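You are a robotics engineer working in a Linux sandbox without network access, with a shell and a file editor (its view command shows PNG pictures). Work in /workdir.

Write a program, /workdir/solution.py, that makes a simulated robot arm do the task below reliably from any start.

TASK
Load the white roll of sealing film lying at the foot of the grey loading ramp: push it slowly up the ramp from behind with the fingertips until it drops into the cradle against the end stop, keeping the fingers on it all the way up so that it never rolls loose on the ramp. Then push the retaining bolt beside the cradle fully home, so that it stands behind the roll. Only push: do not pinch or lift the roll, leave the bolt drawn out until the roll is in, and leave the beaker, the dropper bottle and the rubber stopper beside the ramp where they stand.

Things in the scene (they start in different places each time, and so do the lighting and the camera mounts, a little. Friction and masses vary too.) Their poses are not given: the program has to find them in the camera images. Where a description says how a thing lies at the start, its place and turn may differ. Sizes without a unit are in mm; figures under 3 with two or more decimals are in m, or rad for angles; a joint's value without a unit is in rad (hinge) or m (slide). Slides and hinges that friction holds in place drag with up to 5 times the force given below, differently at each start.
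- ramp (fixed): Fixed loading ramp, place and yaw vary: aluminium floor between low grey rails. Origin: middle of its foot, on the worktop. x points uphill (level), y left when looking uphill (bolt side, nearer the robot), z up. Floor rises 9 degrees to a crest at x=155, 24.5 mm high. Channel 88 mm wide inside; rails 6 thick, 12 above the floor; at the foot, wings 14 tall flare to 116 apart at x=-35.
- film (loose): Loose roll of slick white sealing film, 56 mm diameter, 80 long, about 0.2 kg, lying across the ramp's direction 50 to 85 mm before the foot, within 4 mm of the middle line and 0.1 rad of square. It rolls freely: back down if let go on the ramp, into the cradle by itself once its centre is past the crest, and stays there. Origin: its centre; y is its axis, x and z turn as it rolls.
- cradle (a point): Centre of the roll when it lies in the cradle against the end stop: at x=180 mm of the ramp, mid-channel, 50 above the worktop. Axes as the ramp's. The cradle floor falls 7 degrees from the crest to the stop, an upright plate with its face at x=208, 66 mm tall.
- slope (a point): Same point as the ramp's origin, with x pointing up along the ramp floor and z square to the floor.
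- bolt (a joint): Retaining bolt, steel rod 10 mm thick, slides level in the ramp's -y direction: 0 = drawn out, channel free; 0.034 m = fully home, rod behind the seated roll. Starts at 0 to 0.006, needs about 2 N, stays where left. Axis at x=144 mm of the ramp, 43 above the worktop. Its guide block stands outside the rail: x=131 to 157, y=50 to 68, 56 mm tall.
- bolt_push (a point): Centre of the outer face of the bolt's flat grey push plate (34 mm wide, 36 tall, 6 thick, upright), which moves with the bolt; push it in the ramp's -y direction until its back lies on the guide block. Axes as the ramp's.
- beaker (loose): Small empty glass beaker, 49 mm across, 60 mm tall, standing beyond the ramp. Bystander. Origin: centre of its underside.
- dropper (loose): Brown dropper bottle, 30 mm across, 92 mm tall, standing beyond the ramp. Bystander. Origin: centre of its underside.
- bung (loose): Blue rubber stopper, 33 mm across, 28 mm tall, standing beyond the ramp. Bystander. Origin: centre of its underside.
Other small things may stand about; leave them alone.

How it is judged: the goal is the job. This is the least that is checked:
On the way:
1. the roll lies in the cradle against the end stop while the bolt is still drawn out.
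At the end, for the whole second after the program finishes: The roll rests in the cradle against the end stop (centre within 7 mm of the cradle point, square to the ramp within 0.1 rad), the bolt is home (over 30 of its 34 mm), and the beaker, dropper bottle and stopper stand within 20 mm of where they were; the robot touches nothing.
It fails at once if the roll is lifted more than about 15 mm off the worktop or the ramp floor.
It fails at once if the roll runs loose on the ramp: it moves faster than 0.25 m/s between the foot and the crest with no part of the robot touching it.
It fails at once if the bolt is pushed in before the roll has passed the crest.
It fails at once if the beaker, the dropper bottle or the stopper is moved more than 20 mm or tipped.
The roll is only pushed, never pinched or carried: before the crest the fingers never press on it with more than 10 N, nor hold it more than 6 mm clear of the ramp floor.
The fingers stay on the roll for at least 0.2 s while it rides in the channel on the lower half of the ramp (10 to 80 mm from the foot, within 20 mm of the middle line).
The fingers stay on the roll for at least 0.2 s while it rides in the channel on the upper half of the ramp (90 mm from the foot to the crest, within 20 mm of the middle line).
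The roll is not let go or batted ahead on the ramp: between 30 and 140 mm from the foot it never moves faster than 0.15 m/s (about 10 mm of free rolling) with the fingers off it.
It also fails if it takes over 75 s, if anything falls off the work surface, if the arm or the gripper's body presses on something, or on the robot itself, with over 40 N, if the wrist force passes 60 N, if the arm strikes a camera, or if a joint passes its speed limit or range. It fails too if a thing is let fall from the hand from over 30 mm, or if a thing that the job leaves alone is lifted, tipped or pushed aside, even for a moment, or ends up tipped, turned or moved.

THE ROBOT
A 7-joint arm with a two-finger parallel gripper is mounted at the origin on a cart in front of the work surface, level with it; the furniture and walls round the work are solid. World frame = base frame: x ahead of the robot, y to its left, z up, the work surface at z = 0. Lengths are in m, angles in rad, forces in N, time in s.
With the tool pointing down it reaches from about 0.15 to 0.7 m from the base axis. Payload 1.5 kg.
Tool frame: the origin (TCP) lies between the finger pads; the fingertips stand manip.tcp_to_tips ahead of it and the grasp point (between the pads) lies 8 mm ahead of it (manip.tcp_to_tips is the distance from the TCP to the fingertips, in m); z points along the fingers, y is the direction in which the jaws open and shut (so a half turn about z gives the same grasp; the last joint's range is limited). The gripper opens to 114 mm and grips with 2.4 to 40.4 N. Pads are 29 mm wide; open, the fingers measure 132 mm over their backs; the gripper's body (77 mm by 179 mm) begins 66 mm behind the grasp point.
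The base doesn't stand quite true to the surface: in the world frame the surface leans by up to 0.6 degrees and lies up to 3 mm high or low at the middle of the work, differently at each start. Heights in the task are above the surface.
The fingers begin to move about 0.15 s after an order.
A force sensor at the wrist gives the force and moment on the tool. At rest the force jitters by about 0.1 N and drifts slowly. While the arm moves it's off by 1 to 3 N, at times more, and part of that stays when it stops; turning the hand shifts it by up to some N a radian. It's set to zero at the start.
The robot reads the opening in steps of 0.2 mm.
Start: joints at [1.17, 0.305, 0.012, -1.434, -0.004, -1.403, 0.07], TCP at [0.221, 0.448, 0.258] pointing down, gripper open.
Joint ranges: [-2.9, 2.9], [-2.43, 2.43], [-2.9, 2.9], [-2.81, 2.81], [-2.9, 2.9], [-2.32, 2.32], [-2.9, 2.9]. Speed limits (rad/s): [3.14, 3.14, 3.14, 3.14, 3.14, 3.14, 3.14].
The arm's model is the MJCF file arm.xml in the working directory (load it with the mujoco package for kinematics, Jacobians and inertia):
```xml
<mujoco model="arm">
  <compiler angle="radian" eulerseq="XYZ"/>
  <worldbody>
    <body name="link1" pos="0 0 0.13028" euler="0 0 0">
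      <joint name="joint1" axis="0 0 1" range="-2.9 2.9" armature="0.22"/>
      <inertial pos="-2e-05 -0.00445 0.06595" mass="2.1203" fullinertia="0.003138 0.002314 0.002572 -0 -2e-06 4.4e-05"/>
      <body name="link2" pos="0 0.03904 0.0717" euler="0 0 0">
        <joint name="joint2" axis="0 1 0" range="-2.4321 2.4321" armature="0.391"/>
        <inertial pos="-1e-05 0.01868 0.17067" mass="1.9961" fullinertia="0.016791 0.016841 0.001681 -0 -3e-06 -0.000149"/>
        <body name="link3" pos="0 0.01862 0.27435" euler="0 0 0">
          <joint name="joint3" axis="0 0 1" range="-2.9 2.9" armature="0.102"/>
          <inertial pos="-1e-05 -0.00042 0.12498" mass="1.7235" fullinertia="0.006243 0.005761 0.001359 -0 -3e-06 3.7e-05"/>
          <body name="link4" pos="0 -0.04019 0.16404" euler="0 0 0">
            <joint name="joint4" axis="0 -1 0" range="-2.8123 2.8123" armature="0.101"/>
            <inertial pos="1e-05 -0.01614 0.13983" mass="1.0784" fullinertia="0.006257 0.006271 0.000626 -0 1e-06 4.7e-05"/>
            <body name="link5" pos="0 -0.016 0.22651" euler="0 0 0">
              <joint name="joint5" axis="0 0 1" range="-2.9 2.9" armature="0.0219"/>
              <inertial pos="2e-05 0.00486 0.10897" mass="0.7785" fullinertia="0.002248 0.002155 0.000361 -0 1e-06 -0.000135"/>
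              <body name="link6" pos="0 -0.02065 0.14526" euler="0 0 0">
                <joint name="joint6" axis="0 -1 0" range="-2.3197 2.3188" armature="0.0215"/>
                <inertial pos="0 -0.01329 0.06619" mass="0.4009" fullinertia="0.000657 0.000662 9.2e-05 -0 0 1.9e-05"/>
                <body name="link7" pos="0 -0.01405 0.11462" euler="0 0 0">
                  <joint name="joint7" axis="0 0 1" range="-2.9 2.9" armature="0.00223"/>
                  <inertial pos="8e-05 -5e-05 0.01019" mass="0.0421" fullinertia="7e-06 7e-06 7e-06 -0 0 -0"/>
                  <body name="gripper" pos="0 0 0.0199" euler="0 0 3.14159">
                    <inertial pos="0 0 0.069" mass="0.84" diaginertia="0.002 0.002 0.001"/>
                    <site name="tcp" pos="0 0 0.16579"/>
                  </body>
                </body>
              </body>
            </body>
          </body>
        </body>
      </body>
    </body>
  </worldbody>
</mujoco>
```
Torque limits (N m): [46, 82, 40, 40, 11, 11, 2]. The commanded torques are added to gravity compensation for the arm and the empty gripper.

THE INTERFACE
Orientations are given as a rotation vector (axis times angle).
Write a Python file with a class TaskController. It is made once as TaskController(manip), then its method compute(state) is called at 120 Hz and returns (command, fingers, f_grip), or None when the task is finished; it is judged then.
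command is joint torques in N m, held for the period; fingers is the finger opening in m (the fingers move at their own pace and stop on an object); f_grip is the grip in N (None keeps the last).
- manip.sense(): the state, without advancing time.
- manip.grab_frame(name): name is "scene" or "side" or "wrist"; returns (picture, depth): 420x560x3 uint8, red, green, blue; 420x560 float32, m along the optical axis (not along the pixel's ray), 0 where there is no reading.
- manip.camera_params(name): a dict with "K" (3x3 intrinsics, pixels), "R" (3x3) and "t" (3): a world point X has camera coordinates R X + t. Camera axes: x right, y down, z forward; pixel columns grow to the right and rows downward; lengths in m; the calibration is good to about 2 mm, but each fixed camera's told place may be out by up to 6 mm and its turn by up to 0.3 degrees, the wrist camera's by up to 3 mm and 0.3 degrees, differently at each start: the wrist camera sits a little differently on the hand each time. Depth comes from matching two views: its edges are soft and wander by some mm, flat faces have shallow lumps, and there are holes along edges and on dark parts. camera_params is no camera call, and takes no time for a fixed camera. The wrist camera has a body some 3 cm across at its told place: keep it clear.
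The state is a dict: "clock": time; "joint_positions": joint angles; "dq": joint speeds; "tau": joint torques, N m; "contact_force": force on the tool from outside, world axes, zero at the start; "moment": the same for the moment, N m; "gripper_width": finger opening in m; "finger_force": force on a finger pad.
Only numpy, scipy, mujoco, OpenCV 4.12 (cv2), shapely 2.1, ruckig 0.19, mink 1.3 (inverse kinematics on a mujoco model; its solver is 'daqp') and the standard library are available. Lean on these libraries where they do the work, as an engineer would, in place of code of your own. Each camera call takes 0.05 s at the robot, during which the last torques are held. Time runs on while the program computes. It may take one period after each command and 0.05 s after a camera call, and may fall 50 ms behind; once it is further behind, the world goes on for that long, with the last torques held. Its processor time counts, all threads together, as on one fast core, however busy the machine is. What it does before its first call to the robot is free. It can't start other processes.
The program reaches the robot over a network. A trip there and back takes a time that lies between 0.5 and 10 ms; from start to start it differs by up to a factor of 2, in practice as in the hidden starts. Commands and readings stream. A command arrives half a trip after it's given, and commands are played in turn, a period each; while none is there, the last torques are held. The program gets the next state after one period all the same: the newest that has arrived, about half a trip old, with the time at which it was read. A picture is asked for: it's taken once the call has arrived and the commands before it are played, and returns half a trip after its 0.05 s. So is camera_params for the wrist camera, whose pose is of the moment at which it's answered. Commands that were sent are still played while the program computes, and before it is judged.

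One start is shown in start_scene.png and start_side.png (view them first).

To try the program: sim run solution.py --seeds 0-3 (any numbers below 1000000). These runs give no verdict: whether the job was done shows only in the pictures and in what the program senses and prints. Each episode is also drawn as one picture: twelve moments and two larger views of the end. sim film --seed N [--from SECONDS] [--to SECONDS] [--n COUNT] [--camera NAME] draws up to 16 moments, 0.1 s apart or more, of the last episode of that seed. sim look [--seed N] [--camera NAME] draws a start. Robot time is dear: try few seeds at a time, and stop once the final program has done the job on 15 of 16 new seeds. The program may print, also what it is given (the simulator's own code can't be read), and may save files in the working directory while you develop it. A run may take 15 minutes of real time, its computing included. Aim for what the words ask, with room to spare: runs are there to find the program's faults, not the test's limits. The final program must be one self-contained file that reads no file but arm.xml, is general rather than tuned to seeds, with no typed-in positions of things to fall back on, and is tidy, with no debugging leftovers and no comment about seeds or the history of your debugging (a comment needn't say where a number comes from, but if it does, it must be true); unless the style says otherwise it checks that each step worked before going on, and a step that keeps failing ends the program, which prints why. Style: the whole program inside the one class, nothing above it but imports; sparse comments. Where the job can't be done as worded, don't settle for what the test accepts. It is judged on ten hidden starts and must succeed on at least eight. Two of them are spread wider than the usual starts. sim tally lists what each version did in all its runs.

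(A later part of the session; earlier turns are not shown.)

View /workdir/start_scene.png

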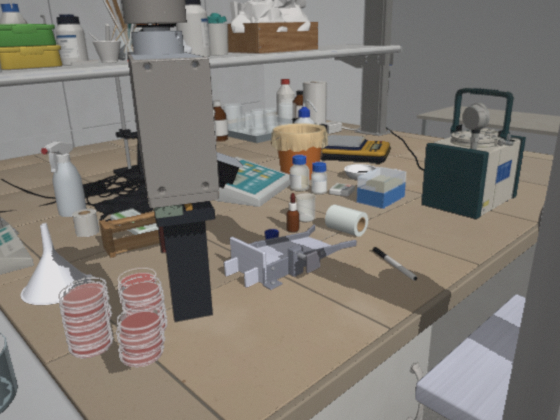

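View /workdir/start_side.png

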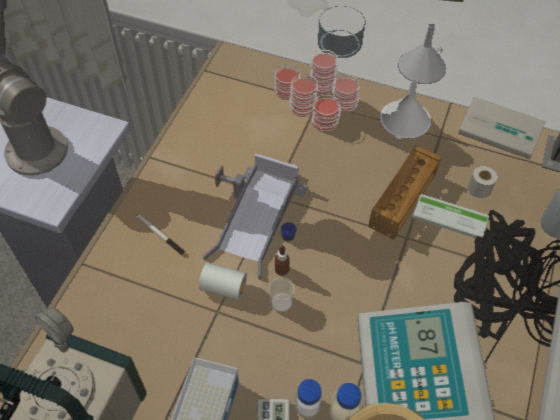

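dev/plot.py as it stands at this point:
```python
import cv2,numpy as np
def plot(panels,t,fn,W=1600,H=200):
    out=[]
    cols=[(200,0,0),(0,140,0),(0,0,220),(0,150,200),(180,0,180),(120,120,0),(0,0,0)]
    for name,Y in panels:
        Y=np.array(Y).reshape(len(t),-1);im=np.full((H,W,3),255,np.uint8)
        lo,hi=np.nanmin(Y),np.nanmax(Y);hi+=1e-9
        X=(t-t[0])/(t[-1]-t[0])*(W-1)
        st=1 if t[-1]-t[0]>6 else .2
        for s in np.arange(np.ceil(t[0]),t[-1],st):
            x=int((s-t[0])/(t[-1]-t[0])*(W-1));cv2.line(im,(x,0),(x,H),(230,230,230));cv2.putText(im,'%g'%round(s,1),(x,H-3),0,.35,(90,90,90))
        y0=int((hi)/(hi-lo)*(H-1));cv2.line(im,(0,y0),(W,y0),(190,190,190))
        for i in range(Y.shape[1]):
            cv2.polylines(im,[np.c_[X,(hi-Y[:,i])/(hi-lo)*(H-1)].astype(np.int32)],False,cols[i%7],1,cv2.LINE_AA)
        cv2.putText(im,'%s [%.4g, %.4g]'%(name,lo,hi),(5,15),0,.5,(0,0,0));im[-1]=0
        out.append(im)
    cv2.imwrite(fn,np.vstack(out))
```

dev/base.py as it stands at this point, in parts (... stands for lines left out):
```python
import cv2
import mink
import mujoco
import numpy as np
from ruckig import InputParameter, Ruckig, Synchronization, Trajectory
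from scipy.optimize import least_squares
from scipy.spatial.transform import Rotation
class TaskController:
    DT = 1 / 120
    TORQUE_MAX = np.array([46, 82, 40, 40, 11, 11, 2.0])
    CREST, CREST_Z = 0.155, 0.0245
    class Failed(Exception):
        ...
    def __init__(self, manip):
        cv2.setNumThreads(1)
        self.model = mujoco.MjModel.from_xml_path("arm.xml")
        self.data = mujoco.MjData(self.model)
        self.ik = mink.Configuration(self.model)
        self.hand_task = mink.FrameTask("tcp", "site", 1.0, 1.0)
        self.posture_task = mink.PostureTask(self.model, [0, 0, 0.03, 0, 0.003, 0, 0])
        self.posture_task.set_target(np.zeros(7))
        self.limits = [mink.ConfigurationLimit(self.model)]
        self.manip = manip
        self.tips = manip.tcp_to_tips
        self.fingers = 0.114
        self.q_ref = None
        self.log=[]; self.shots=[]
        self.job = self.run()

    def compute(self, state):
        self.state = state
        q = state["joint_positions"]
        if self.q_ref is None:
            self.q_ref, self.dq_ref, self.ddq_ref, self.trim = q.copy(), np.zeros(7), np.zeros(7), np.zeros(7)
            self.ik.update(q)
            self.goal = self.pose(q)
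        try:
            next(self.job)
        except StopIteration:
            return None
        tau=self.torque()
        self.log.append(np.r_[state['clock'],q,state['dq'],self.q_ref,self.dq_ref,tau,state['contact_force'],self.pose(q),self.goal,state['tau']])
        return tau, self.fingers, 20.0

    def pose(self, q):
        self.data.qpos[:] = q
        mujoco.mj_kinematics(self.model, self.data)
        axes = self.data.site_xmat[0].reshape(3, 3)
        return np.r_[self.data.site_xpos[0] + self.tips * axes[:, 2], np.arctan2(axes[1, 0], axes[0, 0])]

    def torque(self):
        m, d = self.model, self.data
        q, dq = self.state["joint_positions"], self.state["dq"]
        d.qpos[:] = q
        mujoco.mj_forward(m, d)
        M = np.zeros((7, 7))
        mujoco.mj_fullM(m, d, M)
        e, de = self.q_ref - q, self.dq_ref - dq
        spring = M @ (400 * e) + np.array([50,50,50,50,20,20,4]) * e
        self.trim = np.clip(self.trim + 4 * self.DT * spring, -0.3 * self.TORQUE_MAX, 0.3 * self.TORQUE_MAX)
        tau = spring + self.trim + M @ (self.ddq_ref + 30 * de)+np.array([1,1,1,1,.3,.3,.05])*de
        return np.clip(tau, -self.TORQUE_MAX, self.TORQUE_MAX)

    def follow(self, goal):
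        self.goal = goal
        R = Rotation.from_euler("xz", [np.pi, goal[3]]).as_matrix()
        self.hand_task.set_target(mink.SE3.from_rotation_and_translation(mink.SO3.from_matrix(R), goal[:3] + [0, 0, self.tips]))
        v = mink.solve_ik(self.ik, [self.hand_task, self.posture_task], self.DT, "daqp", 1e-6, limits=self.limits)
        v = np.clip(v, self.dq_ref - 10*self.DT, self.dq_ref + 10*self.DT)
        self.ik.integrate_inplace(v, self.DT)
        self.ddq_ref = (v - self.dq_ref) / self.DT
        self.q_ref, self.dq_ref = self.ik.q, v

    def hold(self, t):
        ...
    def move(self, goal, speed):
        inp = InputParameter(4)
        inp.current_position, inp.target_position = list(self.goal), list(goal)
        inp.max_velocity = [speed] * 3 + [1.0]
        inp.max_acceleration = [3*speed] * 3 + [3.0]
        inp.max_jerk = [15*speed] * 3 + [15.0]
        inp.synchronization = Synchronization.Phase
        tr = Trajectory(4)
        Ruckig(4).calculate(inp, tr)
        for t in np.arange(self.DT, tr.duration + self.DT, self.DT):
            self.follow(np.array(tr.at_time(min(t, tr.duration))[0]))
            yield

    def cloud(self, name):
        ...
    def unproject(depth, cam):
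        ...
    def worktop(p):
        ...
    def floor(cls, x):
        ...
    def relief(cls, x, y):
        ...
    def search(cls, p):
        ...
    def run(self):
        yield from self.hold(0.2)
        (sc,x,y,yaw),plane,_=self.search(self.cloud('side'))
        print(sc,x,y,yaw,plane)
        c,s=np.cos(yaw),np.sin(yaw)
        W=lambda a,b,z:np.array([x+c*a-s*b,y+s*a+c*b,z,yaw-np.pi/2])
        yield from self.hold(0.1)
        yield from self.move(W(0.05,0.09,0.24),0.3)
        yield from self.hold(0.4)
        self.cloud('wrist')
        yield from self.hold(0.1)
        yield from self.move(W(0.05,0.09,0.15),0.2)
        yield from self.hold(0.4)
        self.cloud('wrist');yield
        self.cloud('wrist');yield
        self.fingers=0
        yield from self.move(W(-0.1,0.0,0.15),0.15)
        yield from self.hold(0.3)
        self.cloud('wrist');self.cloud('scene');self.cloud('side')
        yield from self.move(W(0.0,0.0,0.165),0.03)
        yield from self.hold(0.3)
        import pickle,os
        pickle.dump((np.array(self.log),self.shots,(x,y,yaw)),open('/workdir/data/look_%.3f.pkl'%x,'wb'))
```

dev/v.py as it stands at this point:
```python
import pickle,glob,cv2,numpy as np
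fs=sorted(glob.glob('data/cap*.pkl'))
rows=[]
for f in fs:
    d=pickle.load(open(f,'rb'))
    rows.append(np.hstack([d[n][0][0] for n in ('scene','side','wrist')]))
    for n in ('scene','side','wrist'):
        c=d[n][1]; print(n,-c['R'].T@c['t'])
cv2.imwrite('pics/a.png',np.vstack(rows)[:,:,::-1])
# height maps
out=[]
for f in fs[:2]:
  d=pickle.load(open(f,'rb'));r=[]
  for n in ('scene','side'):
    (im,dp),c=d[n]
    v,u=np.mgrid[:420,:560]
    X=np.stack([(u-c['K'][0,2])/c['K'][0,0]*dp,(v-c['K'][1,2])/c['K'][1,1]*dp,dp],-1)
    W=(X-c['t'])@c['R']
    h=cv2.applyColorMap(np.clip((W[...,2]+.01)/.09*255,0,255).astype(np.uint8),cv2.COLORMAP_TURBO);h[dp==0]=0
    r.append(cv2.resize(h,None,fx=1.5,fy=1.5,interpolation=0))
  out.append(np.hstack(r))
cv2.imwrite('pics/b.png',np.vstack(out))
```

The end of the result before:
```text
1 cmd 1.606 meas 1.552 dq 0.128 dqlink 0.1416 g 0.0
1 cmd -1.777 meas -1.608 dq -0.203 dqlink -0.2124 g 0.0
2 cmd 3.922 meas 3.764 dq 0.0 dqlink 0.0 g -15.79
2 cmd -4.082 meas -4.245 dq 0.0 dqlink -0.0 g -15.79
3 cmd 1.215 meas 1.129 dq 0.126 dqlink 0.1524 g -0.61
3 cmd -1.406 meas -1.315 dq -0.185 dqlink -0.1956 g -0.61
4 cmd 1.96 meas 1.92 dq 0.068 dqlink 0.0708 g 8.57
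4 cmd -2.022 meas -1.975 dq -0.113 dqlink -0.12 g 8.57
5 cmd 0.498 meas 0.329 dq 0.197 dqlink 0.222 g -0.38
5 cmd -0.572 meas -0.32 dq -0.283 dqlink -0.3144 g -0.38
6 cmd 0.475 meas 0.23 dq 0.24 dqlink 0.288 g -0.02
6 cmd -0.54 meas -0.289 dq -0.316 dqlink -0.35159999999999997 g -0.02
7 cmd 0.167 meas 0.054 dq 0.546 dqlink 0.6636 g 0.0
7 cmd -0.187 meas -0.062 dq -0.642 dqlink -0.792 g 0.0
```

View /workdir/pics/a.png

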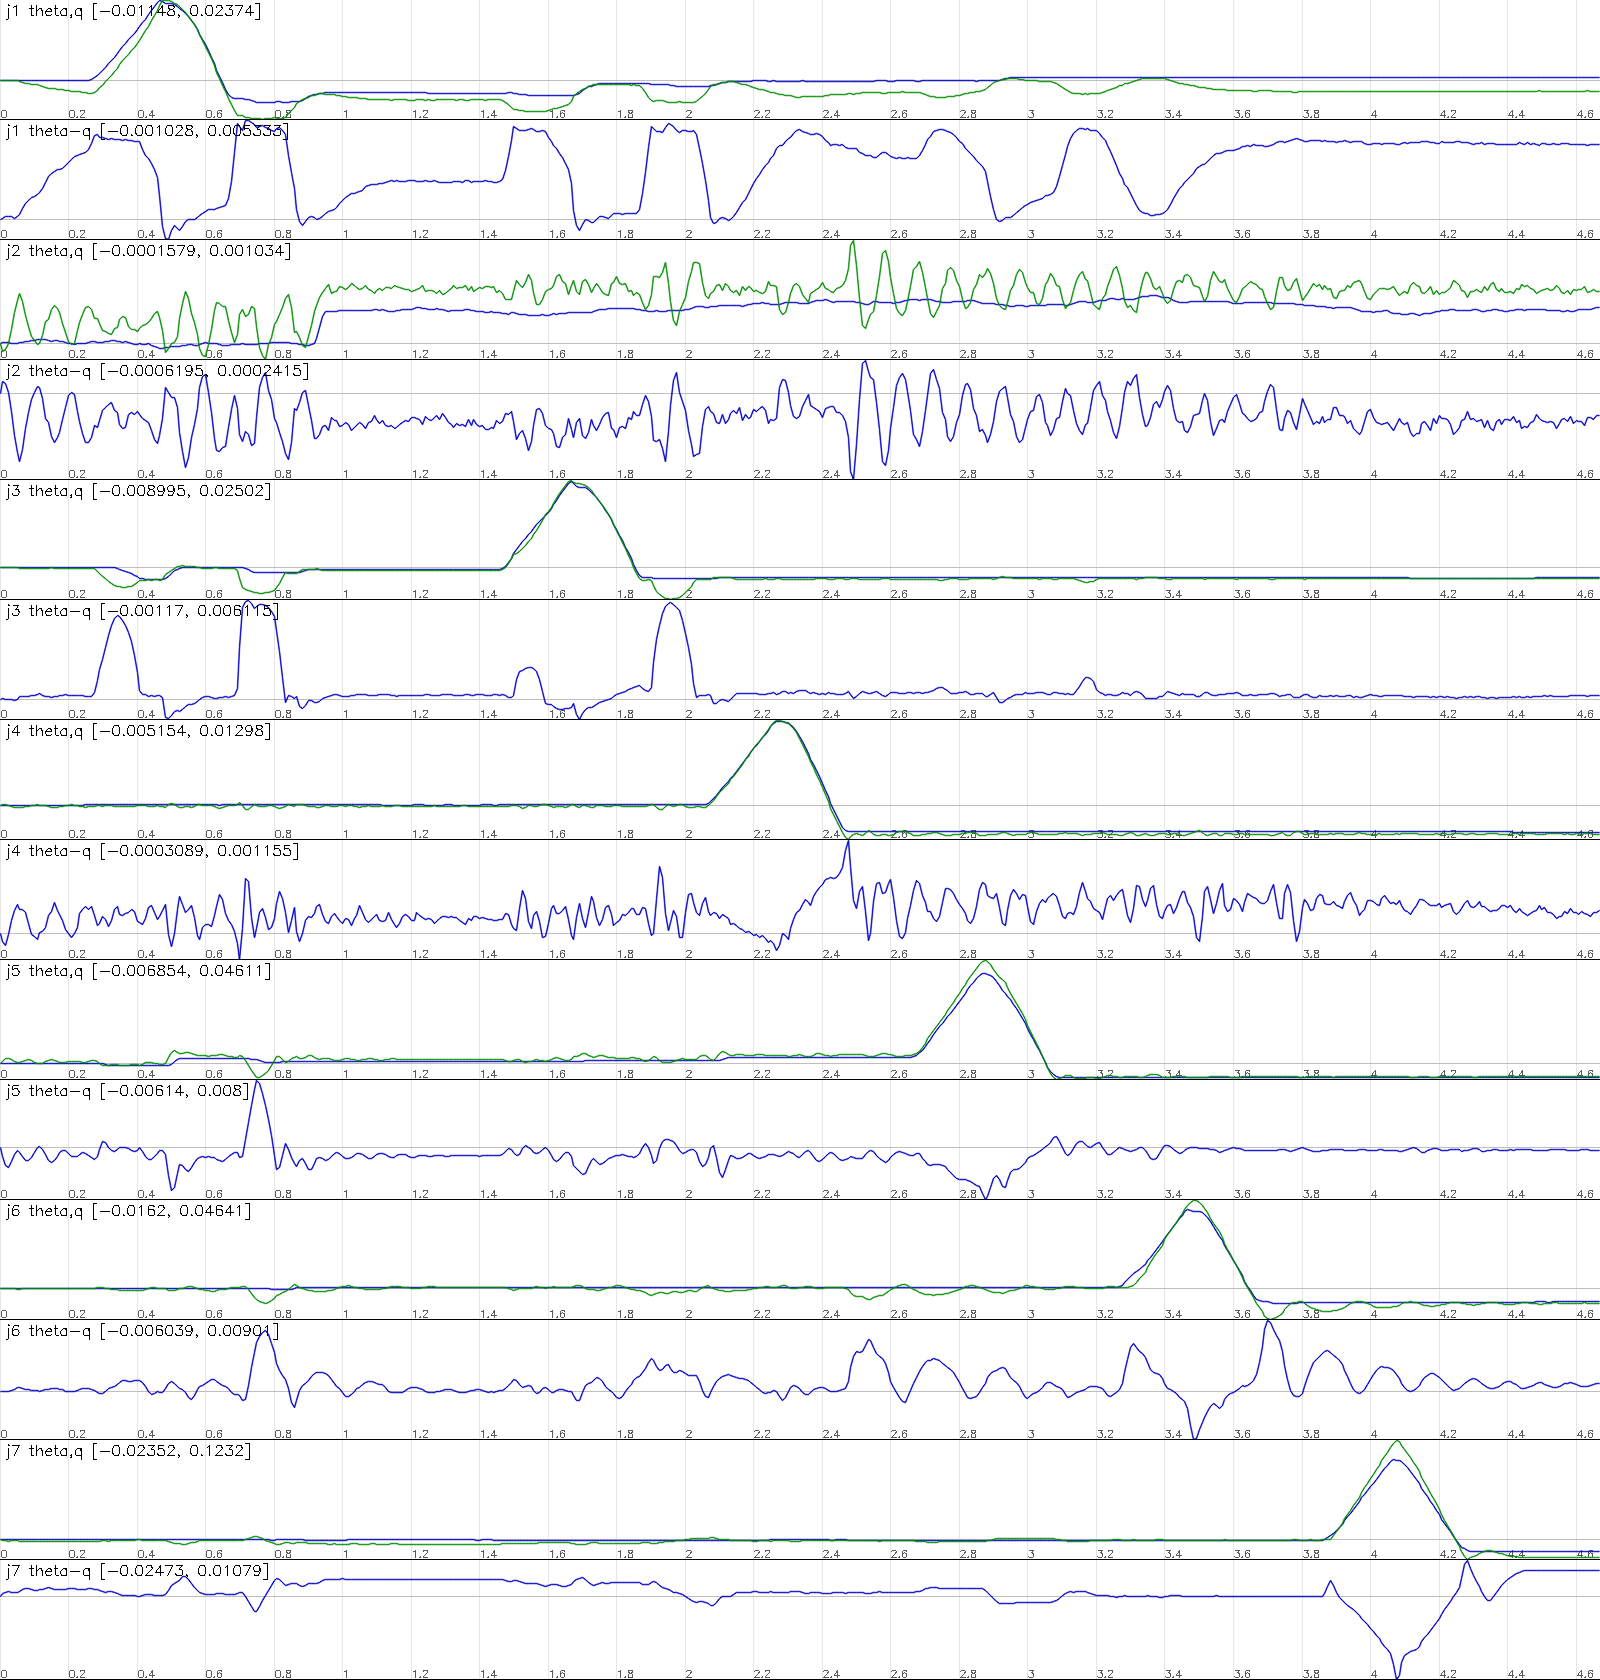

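```bash
cd /workdir; cat > dev/localarm.py <<'E'
import re,mujoco,numpy as np,collections
FR=np.array([1.0,1.5,.75,.6,.3,.28,.12]);VI=np.array([2.5,4,1.5,2,.5,.5,.08]);BL=np.array([.0025,.003,.0028,.003,.004,.004,.004])
def build(extra='',hand=''):
    x=open('/workdir/arm.xml').read()
    def rep(m):
        j=int(m.group(1))-1;ax=m.group(2)
        return m.group(0)[:-2]+f' damping="{VI[j]}" frictionloss="{FR[j]}" solreffriction="0.004 1" solimpfriction="0.99 0.999 0.001"/><joint name="b{j}" axis="{ax}" range="{-BL[j]} {BL[j]}" armature="0.0005" damping="{VI[j]*.1}" solreflimit="0.008 0.5"/>'
    x=re.sub(r'<joint name="joint(\d)" axis="([^"]*)"[^>]*/>',rep,x)
    x=x.replace('<worldbody>','<option timestep="0.000833333" integrator="implicitfast" cone="elliptic"/><worldbody>'+extra).replace('<site name="tcp"',hand+'<site name="tcp"')
    return mujoco.MjModel.from_xml_string(x)
class Arm:
    def __init__(s,delay=1,fs=1,m=None):
        s.m=m or build();s.d=mujoco.MjData(s.m);s.fs=fs
        s.qi=np.array([s.m.joint(f'joint{j+1}').qposadr[0] for j in range(7)]);s.vi=np.array([s.m.joint(f'joint{j+1}').dofadr[0] for j in range(7)])
        s.d.qpos[s.qi]=[1.17,.305,.012,-1.434,-.004,-1.403,.07];s.Q=collections.deque([np.zeros(7)]*delay);s.u=np.zeros(7);s.rng=np.random.default_rng(0)
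        mujoco.mj_forward(s.m,s.d);s.f=np.zeros(3)
    def state(s):
        d=s.d
        return dict(clock=d.time,joint_positions=d.qpos[s.qi]+d.qpos[s.qi+1]+s.rng.normal(0,3e-5,7),dq=d.qvel[s.vi]+s.rng.normal(0,1e-3,7),tau=s.u,contact_force=s.f.copy(),gripper_width=0.)
    def step(s,u):
        s.Q.append(u);s.u=s.Q.popleft()
        for _ in range(10):
            g=s.d.qfrc_bias[s.vi]
            s.m.dof_frictionloss[s.vi]=(FR+.15*abs(g))*s.fs
            s.d.qfrc_applied[s.vi]=s.u+g;mujoco.mj_step(s.m,s.d)
E
python - <<'E'
s=open('/workdir/dev/base.py').read()
a=s.index("    def torque(self)");b=s.index("    def follow(")
s=s[:a]+'''    KP = np.array([200, 450, 100, 150, 25, 25, 2.5])
    KD = np.array([10, 18, 4.5, 5.5, 0.9, 0.9, 0.08])
    FRICTION = np.array([1.0, 1.5, 0.7, 0.6, 0.3, 0.28, 0.11])
    VISCOUS = np.array([2, 3, 1.5, 1.5, 0.4, 0.4, 0.07])
    KI=3.0; FF=0.85
    def torque(self):
        m, d = self.model, self.data
        q, dq = self.state["joint_positions"], self.state["dq"]
        d.qpos[:] = q
        mujoco.mj_forward(m, d)
        inertial = np.zeros(7)
        mujoco.mj_mulM(m, d, inertial, self.ddq_ref)
        e = self.q_ref - q
        friction = self.FRICTION + 0.15 * abs(d.qfrc_bias)
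        slack = np.sign(e)*np.maximum(abs(e)-0.0005,0)
        self.trim = np.clip(self.trim + self.KI * self.DT * self.KP * slack, -0.2 * self.TORQUE_MAX, 0.2 * self.TORQUE_MAX)
        tau = self.KP * e + self.KD * (self.dq_ref - dq) + self.trim + inertial + self.VISCOUS*self.dq_ref + self.FF * friction * np.tanh((self.dq_ref + 2*slack)/ 0.01)
        return np.clip(tau, -self.TORQUE_MAX, self.TORQUE_MAX)

'''+s[b:]
open('/workdir/dev/base.py','w').write(s)
E
cat > dev/t2.py <<'E'
import sys,pickle,glob,time,numpy as np
sys.path.insert(0,'dev')
from base import TaskController as T
from localarm import *
from plot import plot
cap=pickle.load(open('data/cap3_945.pkl','rb'))
class M:
    tcp_to_tips=.019
    def camera_params(s,n):return cap[n][1]
    def grab_frame(s,n):return cap[n][0]
pickle.dump=lambda *a:None
def go(delay,fs):
    A=Arm(delay,fs);c=T(M())
    while True:
        r=c.compute(A.state())
        if r is None:break
        A.step(r[0])
    return np.array(c.log)
P=[]
for delay,fs in((1,1),(2,.7),(2,1.3),(3,1)):
    L=go(delay,fs);P+=[('err',(L[:,39:42]-L[:,43:46])*1e3),('v',np.clip(np.gradient(L[:,39:42],axis=0)*120,-.06,.06))]
P+=[('qref',L[:,15:22]),('dq',L[:,8:15])]
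plot(P,L[:,0],'pics/a.png',H=170)
E
python dev/t2.py; rm -f data/look*
```

View /workdir/pics/a.png

```text
0.8319175 0.6351351822333069 -0.1609807753012208 1.3962634015954636 [ 0.00602402  0.01071866 -0.00551317]
0.8319175 0.6351351822333069 -0.1609807753012208 1.3962634015954636 [ 0.00602402  0.01071866 -0.00551317]
0.8319175 0.6351351822333069 -0.1609807753012208 1.3962634015954636 [ 0.00602402  0.01071866 -0.00551317]
0.8319175 0.6351351822333069 -0.1609807753012208 1.3962634015954636 [ 0.00602402  0.01071866 -0.00551317]
```

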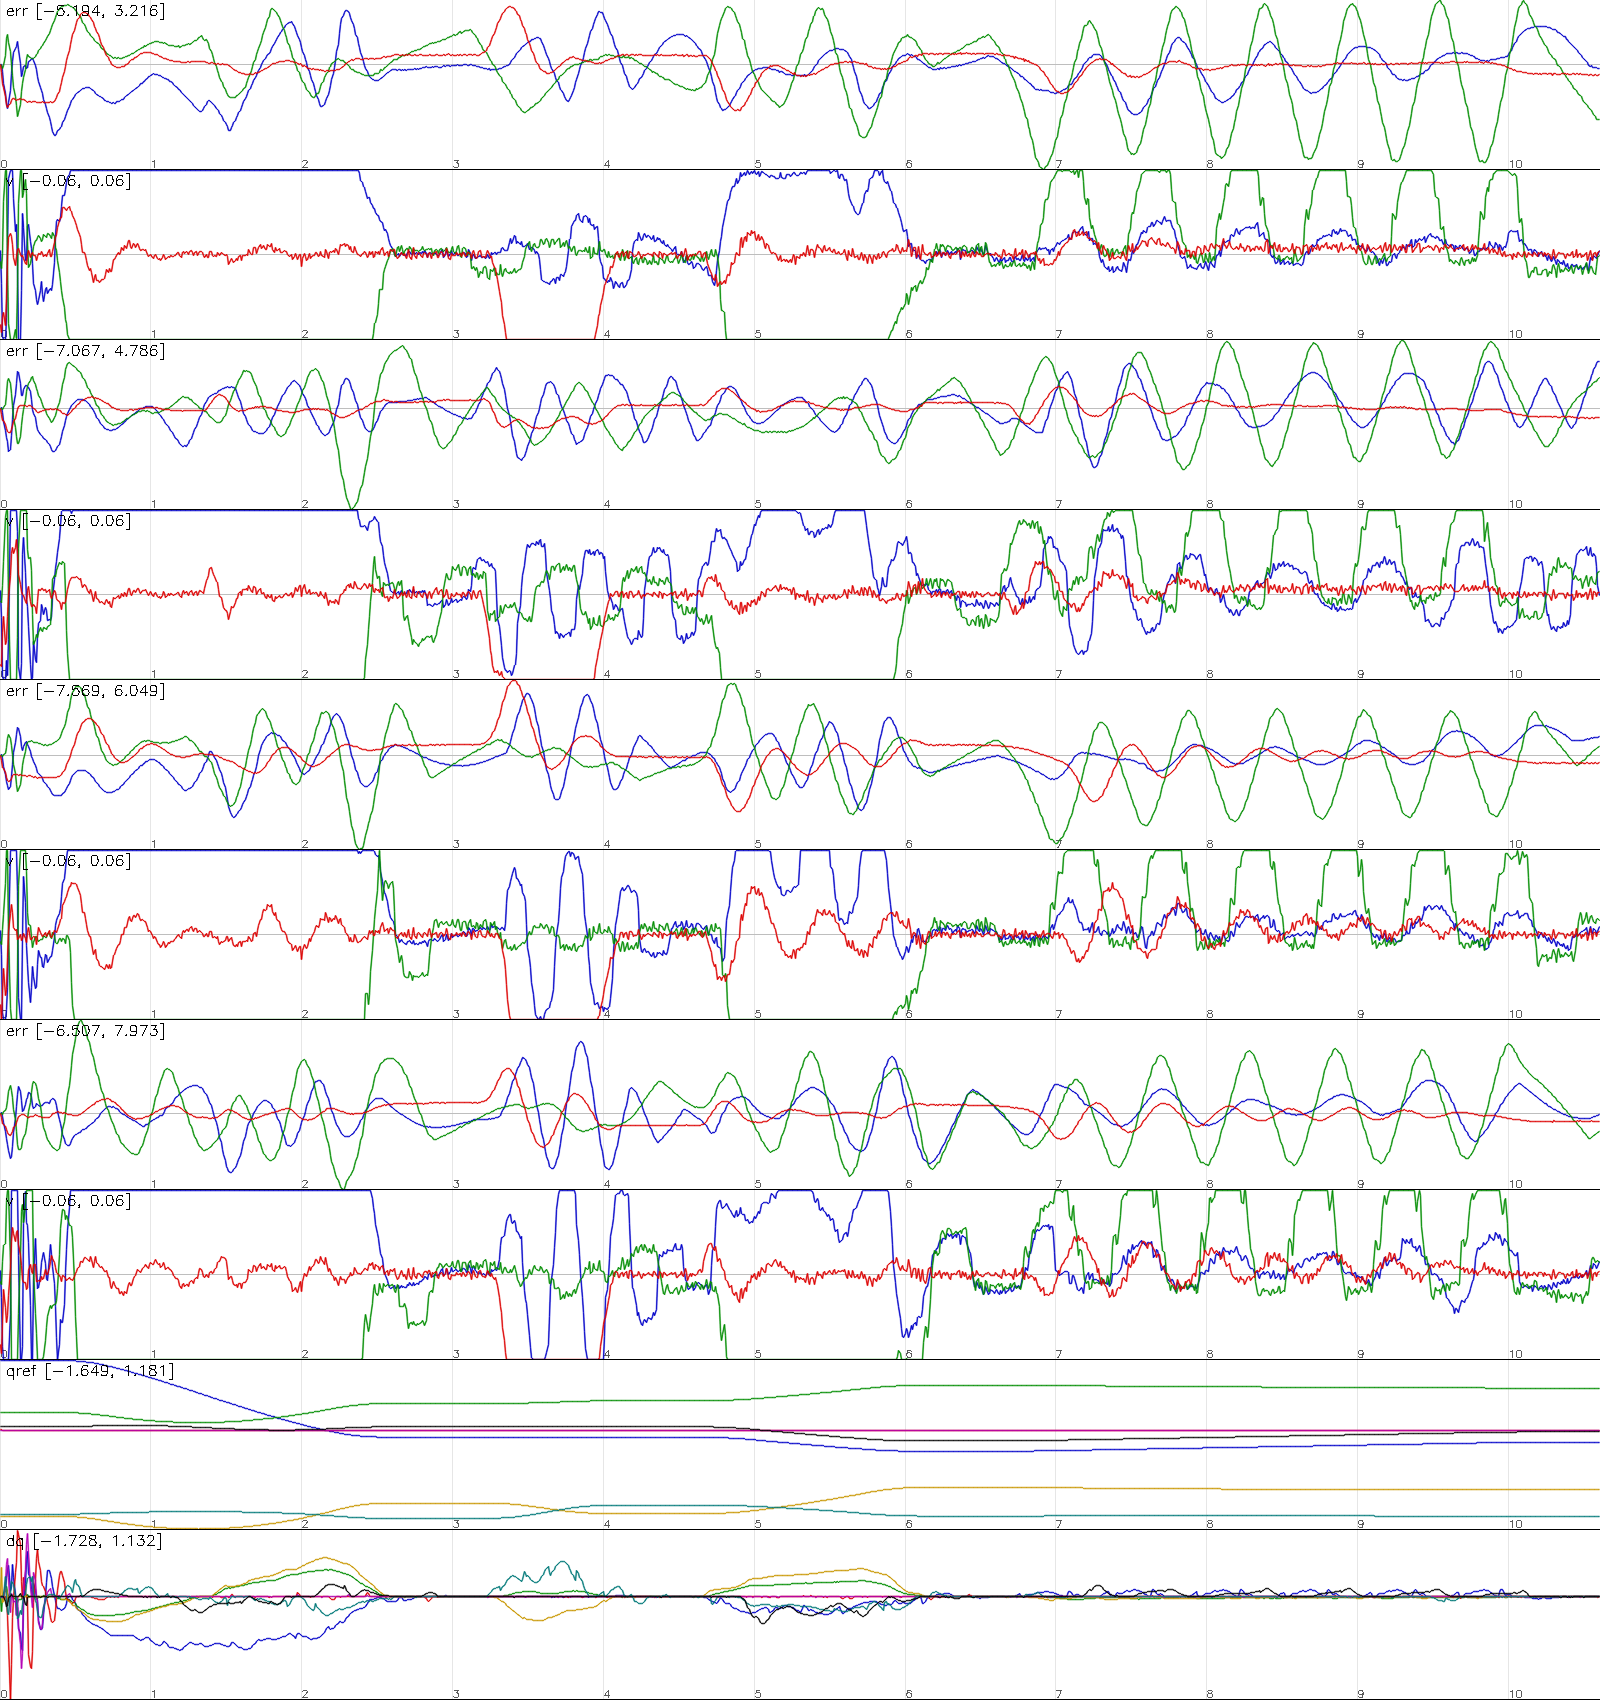

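```bash
cd /workdir; python - <<'E'
s=open('/workdir/dev/base.py').read()
a=s.index("    KP = np");b=s.index("    def hold(")
s=s[:a]+'''    KP = np.array([200, 450, 100, 150, 25, 25, 2.5])
    KD = np.array([10, 18, 4.5, 5.5, 0.9, 0.9, 0.08])
    FRICTION = np.array([1.0, 1.5, 0.7, 0.6, 0.3, 0.28, 0.11])
    VISCOUS = np.array([2, 3, 1.5, 1.5, 0.4, 0.4, 0.07])
    KI=1.5; FF=0.85; AL=2.0; KL=0.0; G=1.0
    def torque(self):
        m, d = self.model, self.data
        q, dq = self.state["joint_positions"], self.state["dq"]
        d.qpos[:] = q
        mujoco.mj_forward(m, d)
        inertial = np.zeros(7)
        mujoco.mj_mulM(m, d, inertial, self.ddq_ref)
        self.motor += self.DT * (dq + self.AL * (q - self.motor))
        e = self.q_ref - self.motor
        vl=(q-self.q_last)/self.DT; self.q_last=q
        friction = self.FRICTION + 0.15 * abs(d.qfrc_bias)
        slack = np.sign(e)*np.maximum(abs(e)-0.0005,0)
        self.trim = np.clip(self.trim + self.KI * self.DT * self.KP * slack, -0.2 * self.TORQUE_MAX, 0.2 * self.TORQUE_MAX)
        tau = self.G*self.KP * e + self.KD * (self.dq_ref - dq)+self.KL*self.KD*(self.dq_ref-vl) + self.trim + inertial + self.VISCOUS*self.dq_ref + self.FF * friction * np.tanh(self.dq_ref/ 0.005)
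        return np.clip(tau, -self.TORQUE_MAX, self.TORQUE_MAX)

    def follow(self, goal):
        self.goal = goal
        R = Rotation.from_euler("xyz", goal[3:]).as_matrix() * [1, -1, -1]
        self.hand_task.set_target(mink.SE3.from_rotation_and_translation(mink.SO3.from_matrix(R), goal[:3] - self.tips*R[:,2]))
        v = mink.solve_ik(self.ik, [self.hand_task, self.posture_task], self.DT, "daqp", 1e-8, limits=self.limits)
        self.ik.integrate_inplace(v, self.DT)
        self.ddq_ref = (v - self.dq_ref) / self.DT
        self.q_ref, self.dq_ref = self.ik.q, v

'''+s[b:]
s=s.replace("np.arctan2(axes[1, 0], axes[0, 0])]","Rotation.from_matrix(axes * [1, -1, -1]).as_euler('xyz')]")
s=s.replace("            self.ik.update(q)\n","            self.ik.update(q)\n            self.posture_task.set_target(q)\n            self.motor=q.copy();self.q_last=q\n")
s=s.replace("[0, 0, 0.03, 0, 0.003, 0, 0]","[0, 0, 0.1, 0, 0, 0, 0]")
s=s.replace("InputParameter(4)","InputParameter(6)").replace("Trajectory(4)","Trajectory(6)").replace("Ruckig(4)","Ruckig(6)").replace("+ [1.0]","+ [1.0]*3").replace("+ [3.0]","+ [3.0]*3").replace("+ [15.0]","+ [15.0]*3").replace("z,yaw-np.pi/2","z,0,0,yaw-np.pi/2")
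open('/workdir/dev/base.py','w').write(s)
s=open('/workdir/dev/t2.py').read()
a=s.index("P=[]")
s=s[:a]+'''
from multiprocessing import Pool
import itertools,io,contextlib
def ev(p):
    T.AL,T.KL,T.KI,T.G=p;o=[]
    for delay,fs in((1,1),(2,.7),(2,1.3),(3,1)):
        with contextlib.redirect_stdout(io.StringIO()): L=go(delay,fs)
        e=(L[:,39:42]-L[:,45:48])*1e3;k=slice(-400,-60)
        o.append((abs(e).max(),abs(e[k]).max(),np.linalg.norm((e[4:]-e[:-4])*30,axis=1)[k].mean()))
    return o
if len(sys.argv)<2:
  ps=list(itertools.product((1.,3.),(0,.5),(0,1.5),(.6,1,1.5)))
  for p,o in zip(ps,Pool(4).map(ev,ps)):print(p,np.round(o,1).T.tolist())
else:
  T.AL,T.KL,T.KI,T.G=eval(sys.argv[1]);P=[]
  for delay,fs in((1,1),(2,.7),(2,1.3),(3,1)):
    L=go(delay,fs);P+=[('err',(L[:,39:42]-L[:,45:48])*1e3),('v',np.clip(np.gradient(L[:,39:42],axis=0)*120,-.06,.06))]
  P+=[('qref',L[:,15:22]),('dq',L[:,8:15])]
  plot(P,L[:,0],'pics/a.png',H=170)
'''
open('/workdir/dev/t2.py','w').write(s)
E
OMP_NUM_THREADS=1 python dev/t2.py
```

```text
(1.0, 0, 0, 0.6) [[8.2, 6.3, 10.2, 8.2], [4.9, 6.3, 8.6, 5.4], [5.3, 4.4, 6.3, 6.1]]
(1.0, 0, 0, 1) [[7.2, 6.5, 8.2, 6.8], [5.1, 5.0, 5.6, 4.8], [5.4, 3.9, 7.6, 8.9]]
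(1.0, 0, 0, 1.5) [[6.5, 5.4, 7.3, 5.5], [4.7, 4.4, 4.4, 2.2], [8.0, 7.8, 8.8, 8.0]]
(1.0, 0, 1.5, 0.6) [[5.9, 5.2, 10.2, 7.0], [3.2, 2.5, 4.9, 3.3], [5.0, 4.4, 10.1, 6.9]]
(1.0, 0, 1.5, 1) [[5.4, 5.2, 8.1, 5.7], [2.6, 2.6, 4.0, 3.1], [5.0, 5.5, 9.2, 8.1]]
(1.0, 0, 1.5, 1.5) [[5.2, 4.9, 6.7, 5.5], [2.7, 2.5, 4.2, 3.4], [7.8, 8.4, 10.4, 12.4]]
(1.0, 0.5, 0, 0.6) [[8.1, 6.3, 9.5, 8.2], [4.8, 5.7, 8.3, 4.4], [3.2, 3.8, 4.3, 4.6]]
(1.0, 0.5, 0, 1) [[7.1, 5.7, 8.1, 6.8], [4.3, 4.4, 6.1, 4.0], [4.8, 3.2, 4.9, 5.5]]
(1.0, 0.5, 0, 1.5) [[6.4, 5.3, 7.2, 163.4], [4.3, 3.8, 4.4, 103.7], [4.6, 4.5, 6.1, 764.2]]
(1.0, 0.5, 1.5, 0.6) [[5.7, 5.4, 9.3, 5.8], [2.6, 2.7, 5.1, 2.9], [3.7, 4.2, 6.7, 4.7]]
(1.0, 0.5, 1.5, 1) [[5.6, 5.1, 7.6, 5.4], [2.5, 1.3, 3.6, 2.3], [4.2, 2.3, 5.7, 4.8]]
(1.0, 0.5, 1.5, 1.5) [[5.3, 4.7, 6.5, 138.2], [2.6, 2.1, 3.7, 45.1], [4.4, 5.0, 6.5, 776.3]]
(3.0, 0, 0, 0.6) [[8.3, 6.3, 10.4, 8.2], [5.0, 5.8, 7.5, 5.2], [6.7, 6.5, 8.9, 9.4]]
(3.0, 0, 0, 1) [[7.3, 6.4, 8.4, 6.9], [5.4, 5.4, 4.8, 4.9], [10.2, 10.3, 12.7, 15.5]]
(3.0, 0, 0, 1.5) [[6.6, 5.6, 7.3, 5.9], [5.2, 4.4, 4.5, 4.9], [13.3, 16.5, 17.4, 24.5]]
(3.0, 0, 1.5, 0.6) [[6.1, 5.3, 10.7, 7.1], [3.7, 3.1, 4.5, 4.5], [9.6, 8.9, 15.6, 12.2]]
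(3.0, 0, 1.5, 1) [[5.4, 5.0, 8.4, 5.4], [3.6, 3.7, 4.6, 4.2], [11.5, 13.5, 16.0, 16.3]]
(3.0, 0, 1.5, 1.5) [[4.9, 4.8, 6.8, 5.2], [3.6, 3.7, 4.5, 4.8], [14.8, 19.7, 18.9, 24.1]]
(3.0, 0.5, 0, 0.6) [[8.2, 6.3, 9.6, 8.2], [4.9, 5.5, 8.3, 4.5], [5.0, 4.3, 5.3, 4.9]]
(3.0, 0.5, 0, 1) [[7.2, 5.7, 8.1, 7.0], [4.6, 4.9, 5.7, 4.2], [6.5, 7.0, 8.6, 8.5]]
(3.0, 0.5, 0, 1.5) [[6.4, 5.2, 8.0, 161.6], [4.5, 4.0, 4.0, 106.8], [8.0, 9.8, 10.6, 769.9]]
(3.0, 0.5, 1.5, 0.6) [[5.6, 4.8, 9.7, 6.2], [3.1, 3.4, 3.8, 3.4], [5.2, 8.2, 8.3, 6.5]]
(3.0, 0.5, 1.5, 1) [[5.0, 4.6, 7.8, 5.1], [2.8, 2.6, 3.7, 3.4], [7.4, 7.9, 9.3, 9.4]]
(3.0, 0.5, 1.5, 1.5) [[4.8, 4.4, 6.7, 143.0], [3.0, 2.6, 4.1, 45.7], [8.7, 11.0, 12.4, 781.3]]
```

```bash
cd /workdir; sed -i 's/KI=1.5; FF=0.85; AL=2.0; KL=0.0; G=1.0/KI=1.5; FF=0.85; AL=1.5; KL=0.25; G=1.0/; s/^        e = self.q_ref - self.motor/        self.motor = np.clip(self.motor, q - 0.006, q + 0.006)\n&/' dev/base.py; sim run dev/base.py --seeds 16; cat > dev/pl.py <<'E'
import sys,pickle;sys.path.insert(0,'dev')
from plot import *
L,shots,r=pickle.load(open(sys.argv[1],'rb'))
P=[('err',(L[:,39:42]-L[:,45:48])*1e3),('ang',L[:,42:45]-L[:,48:51]),('v',np.clip(np.gradient(L[:,39:42],axis=0)*120,-.06,.06)),('qerr',L[:,1:8]-L[:,15:22]),('dq',L[:,8:15]),('tau',L[:,29:36]),('F',L[:,36:39]),('pos',L[:,39:42])]
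plot(P,L[:,0],'pics/a.png',H=200)
ims=[s[1][:,:,::-1] for s in shots if s[0]=='wrist']
ims+=[ims[0]*0]*(len(ims)%2)
cv2.imwrite('pics/b.png',cv2.resize(np.vstack([np.hstack(ims[i:i+2]) for i in range(0,len(ims),2)]),None,fx=1.5,fy=1.5))
E
python dev/pl.py data/look_*
```

View /workdir/pics/a.png

View /workdir/pics/b.png

```text
seed 16: ran (12.59 s, 0.07 s of it while the program computed)
  peaks (forces smoothed over 0.04 s; joint_speed as a share of its limit): {'wrist_N': 2.36, 'joint_speed': 0.27}
  printed:
    0.8410507 0.5640100503297499 -0.20243908270190958 1.53588974175501 [ 0.0007637  -0.0052882   0.00082466]
seed 16 drawn, picture: /workdir/pics/film_9_16.png
1 run
```

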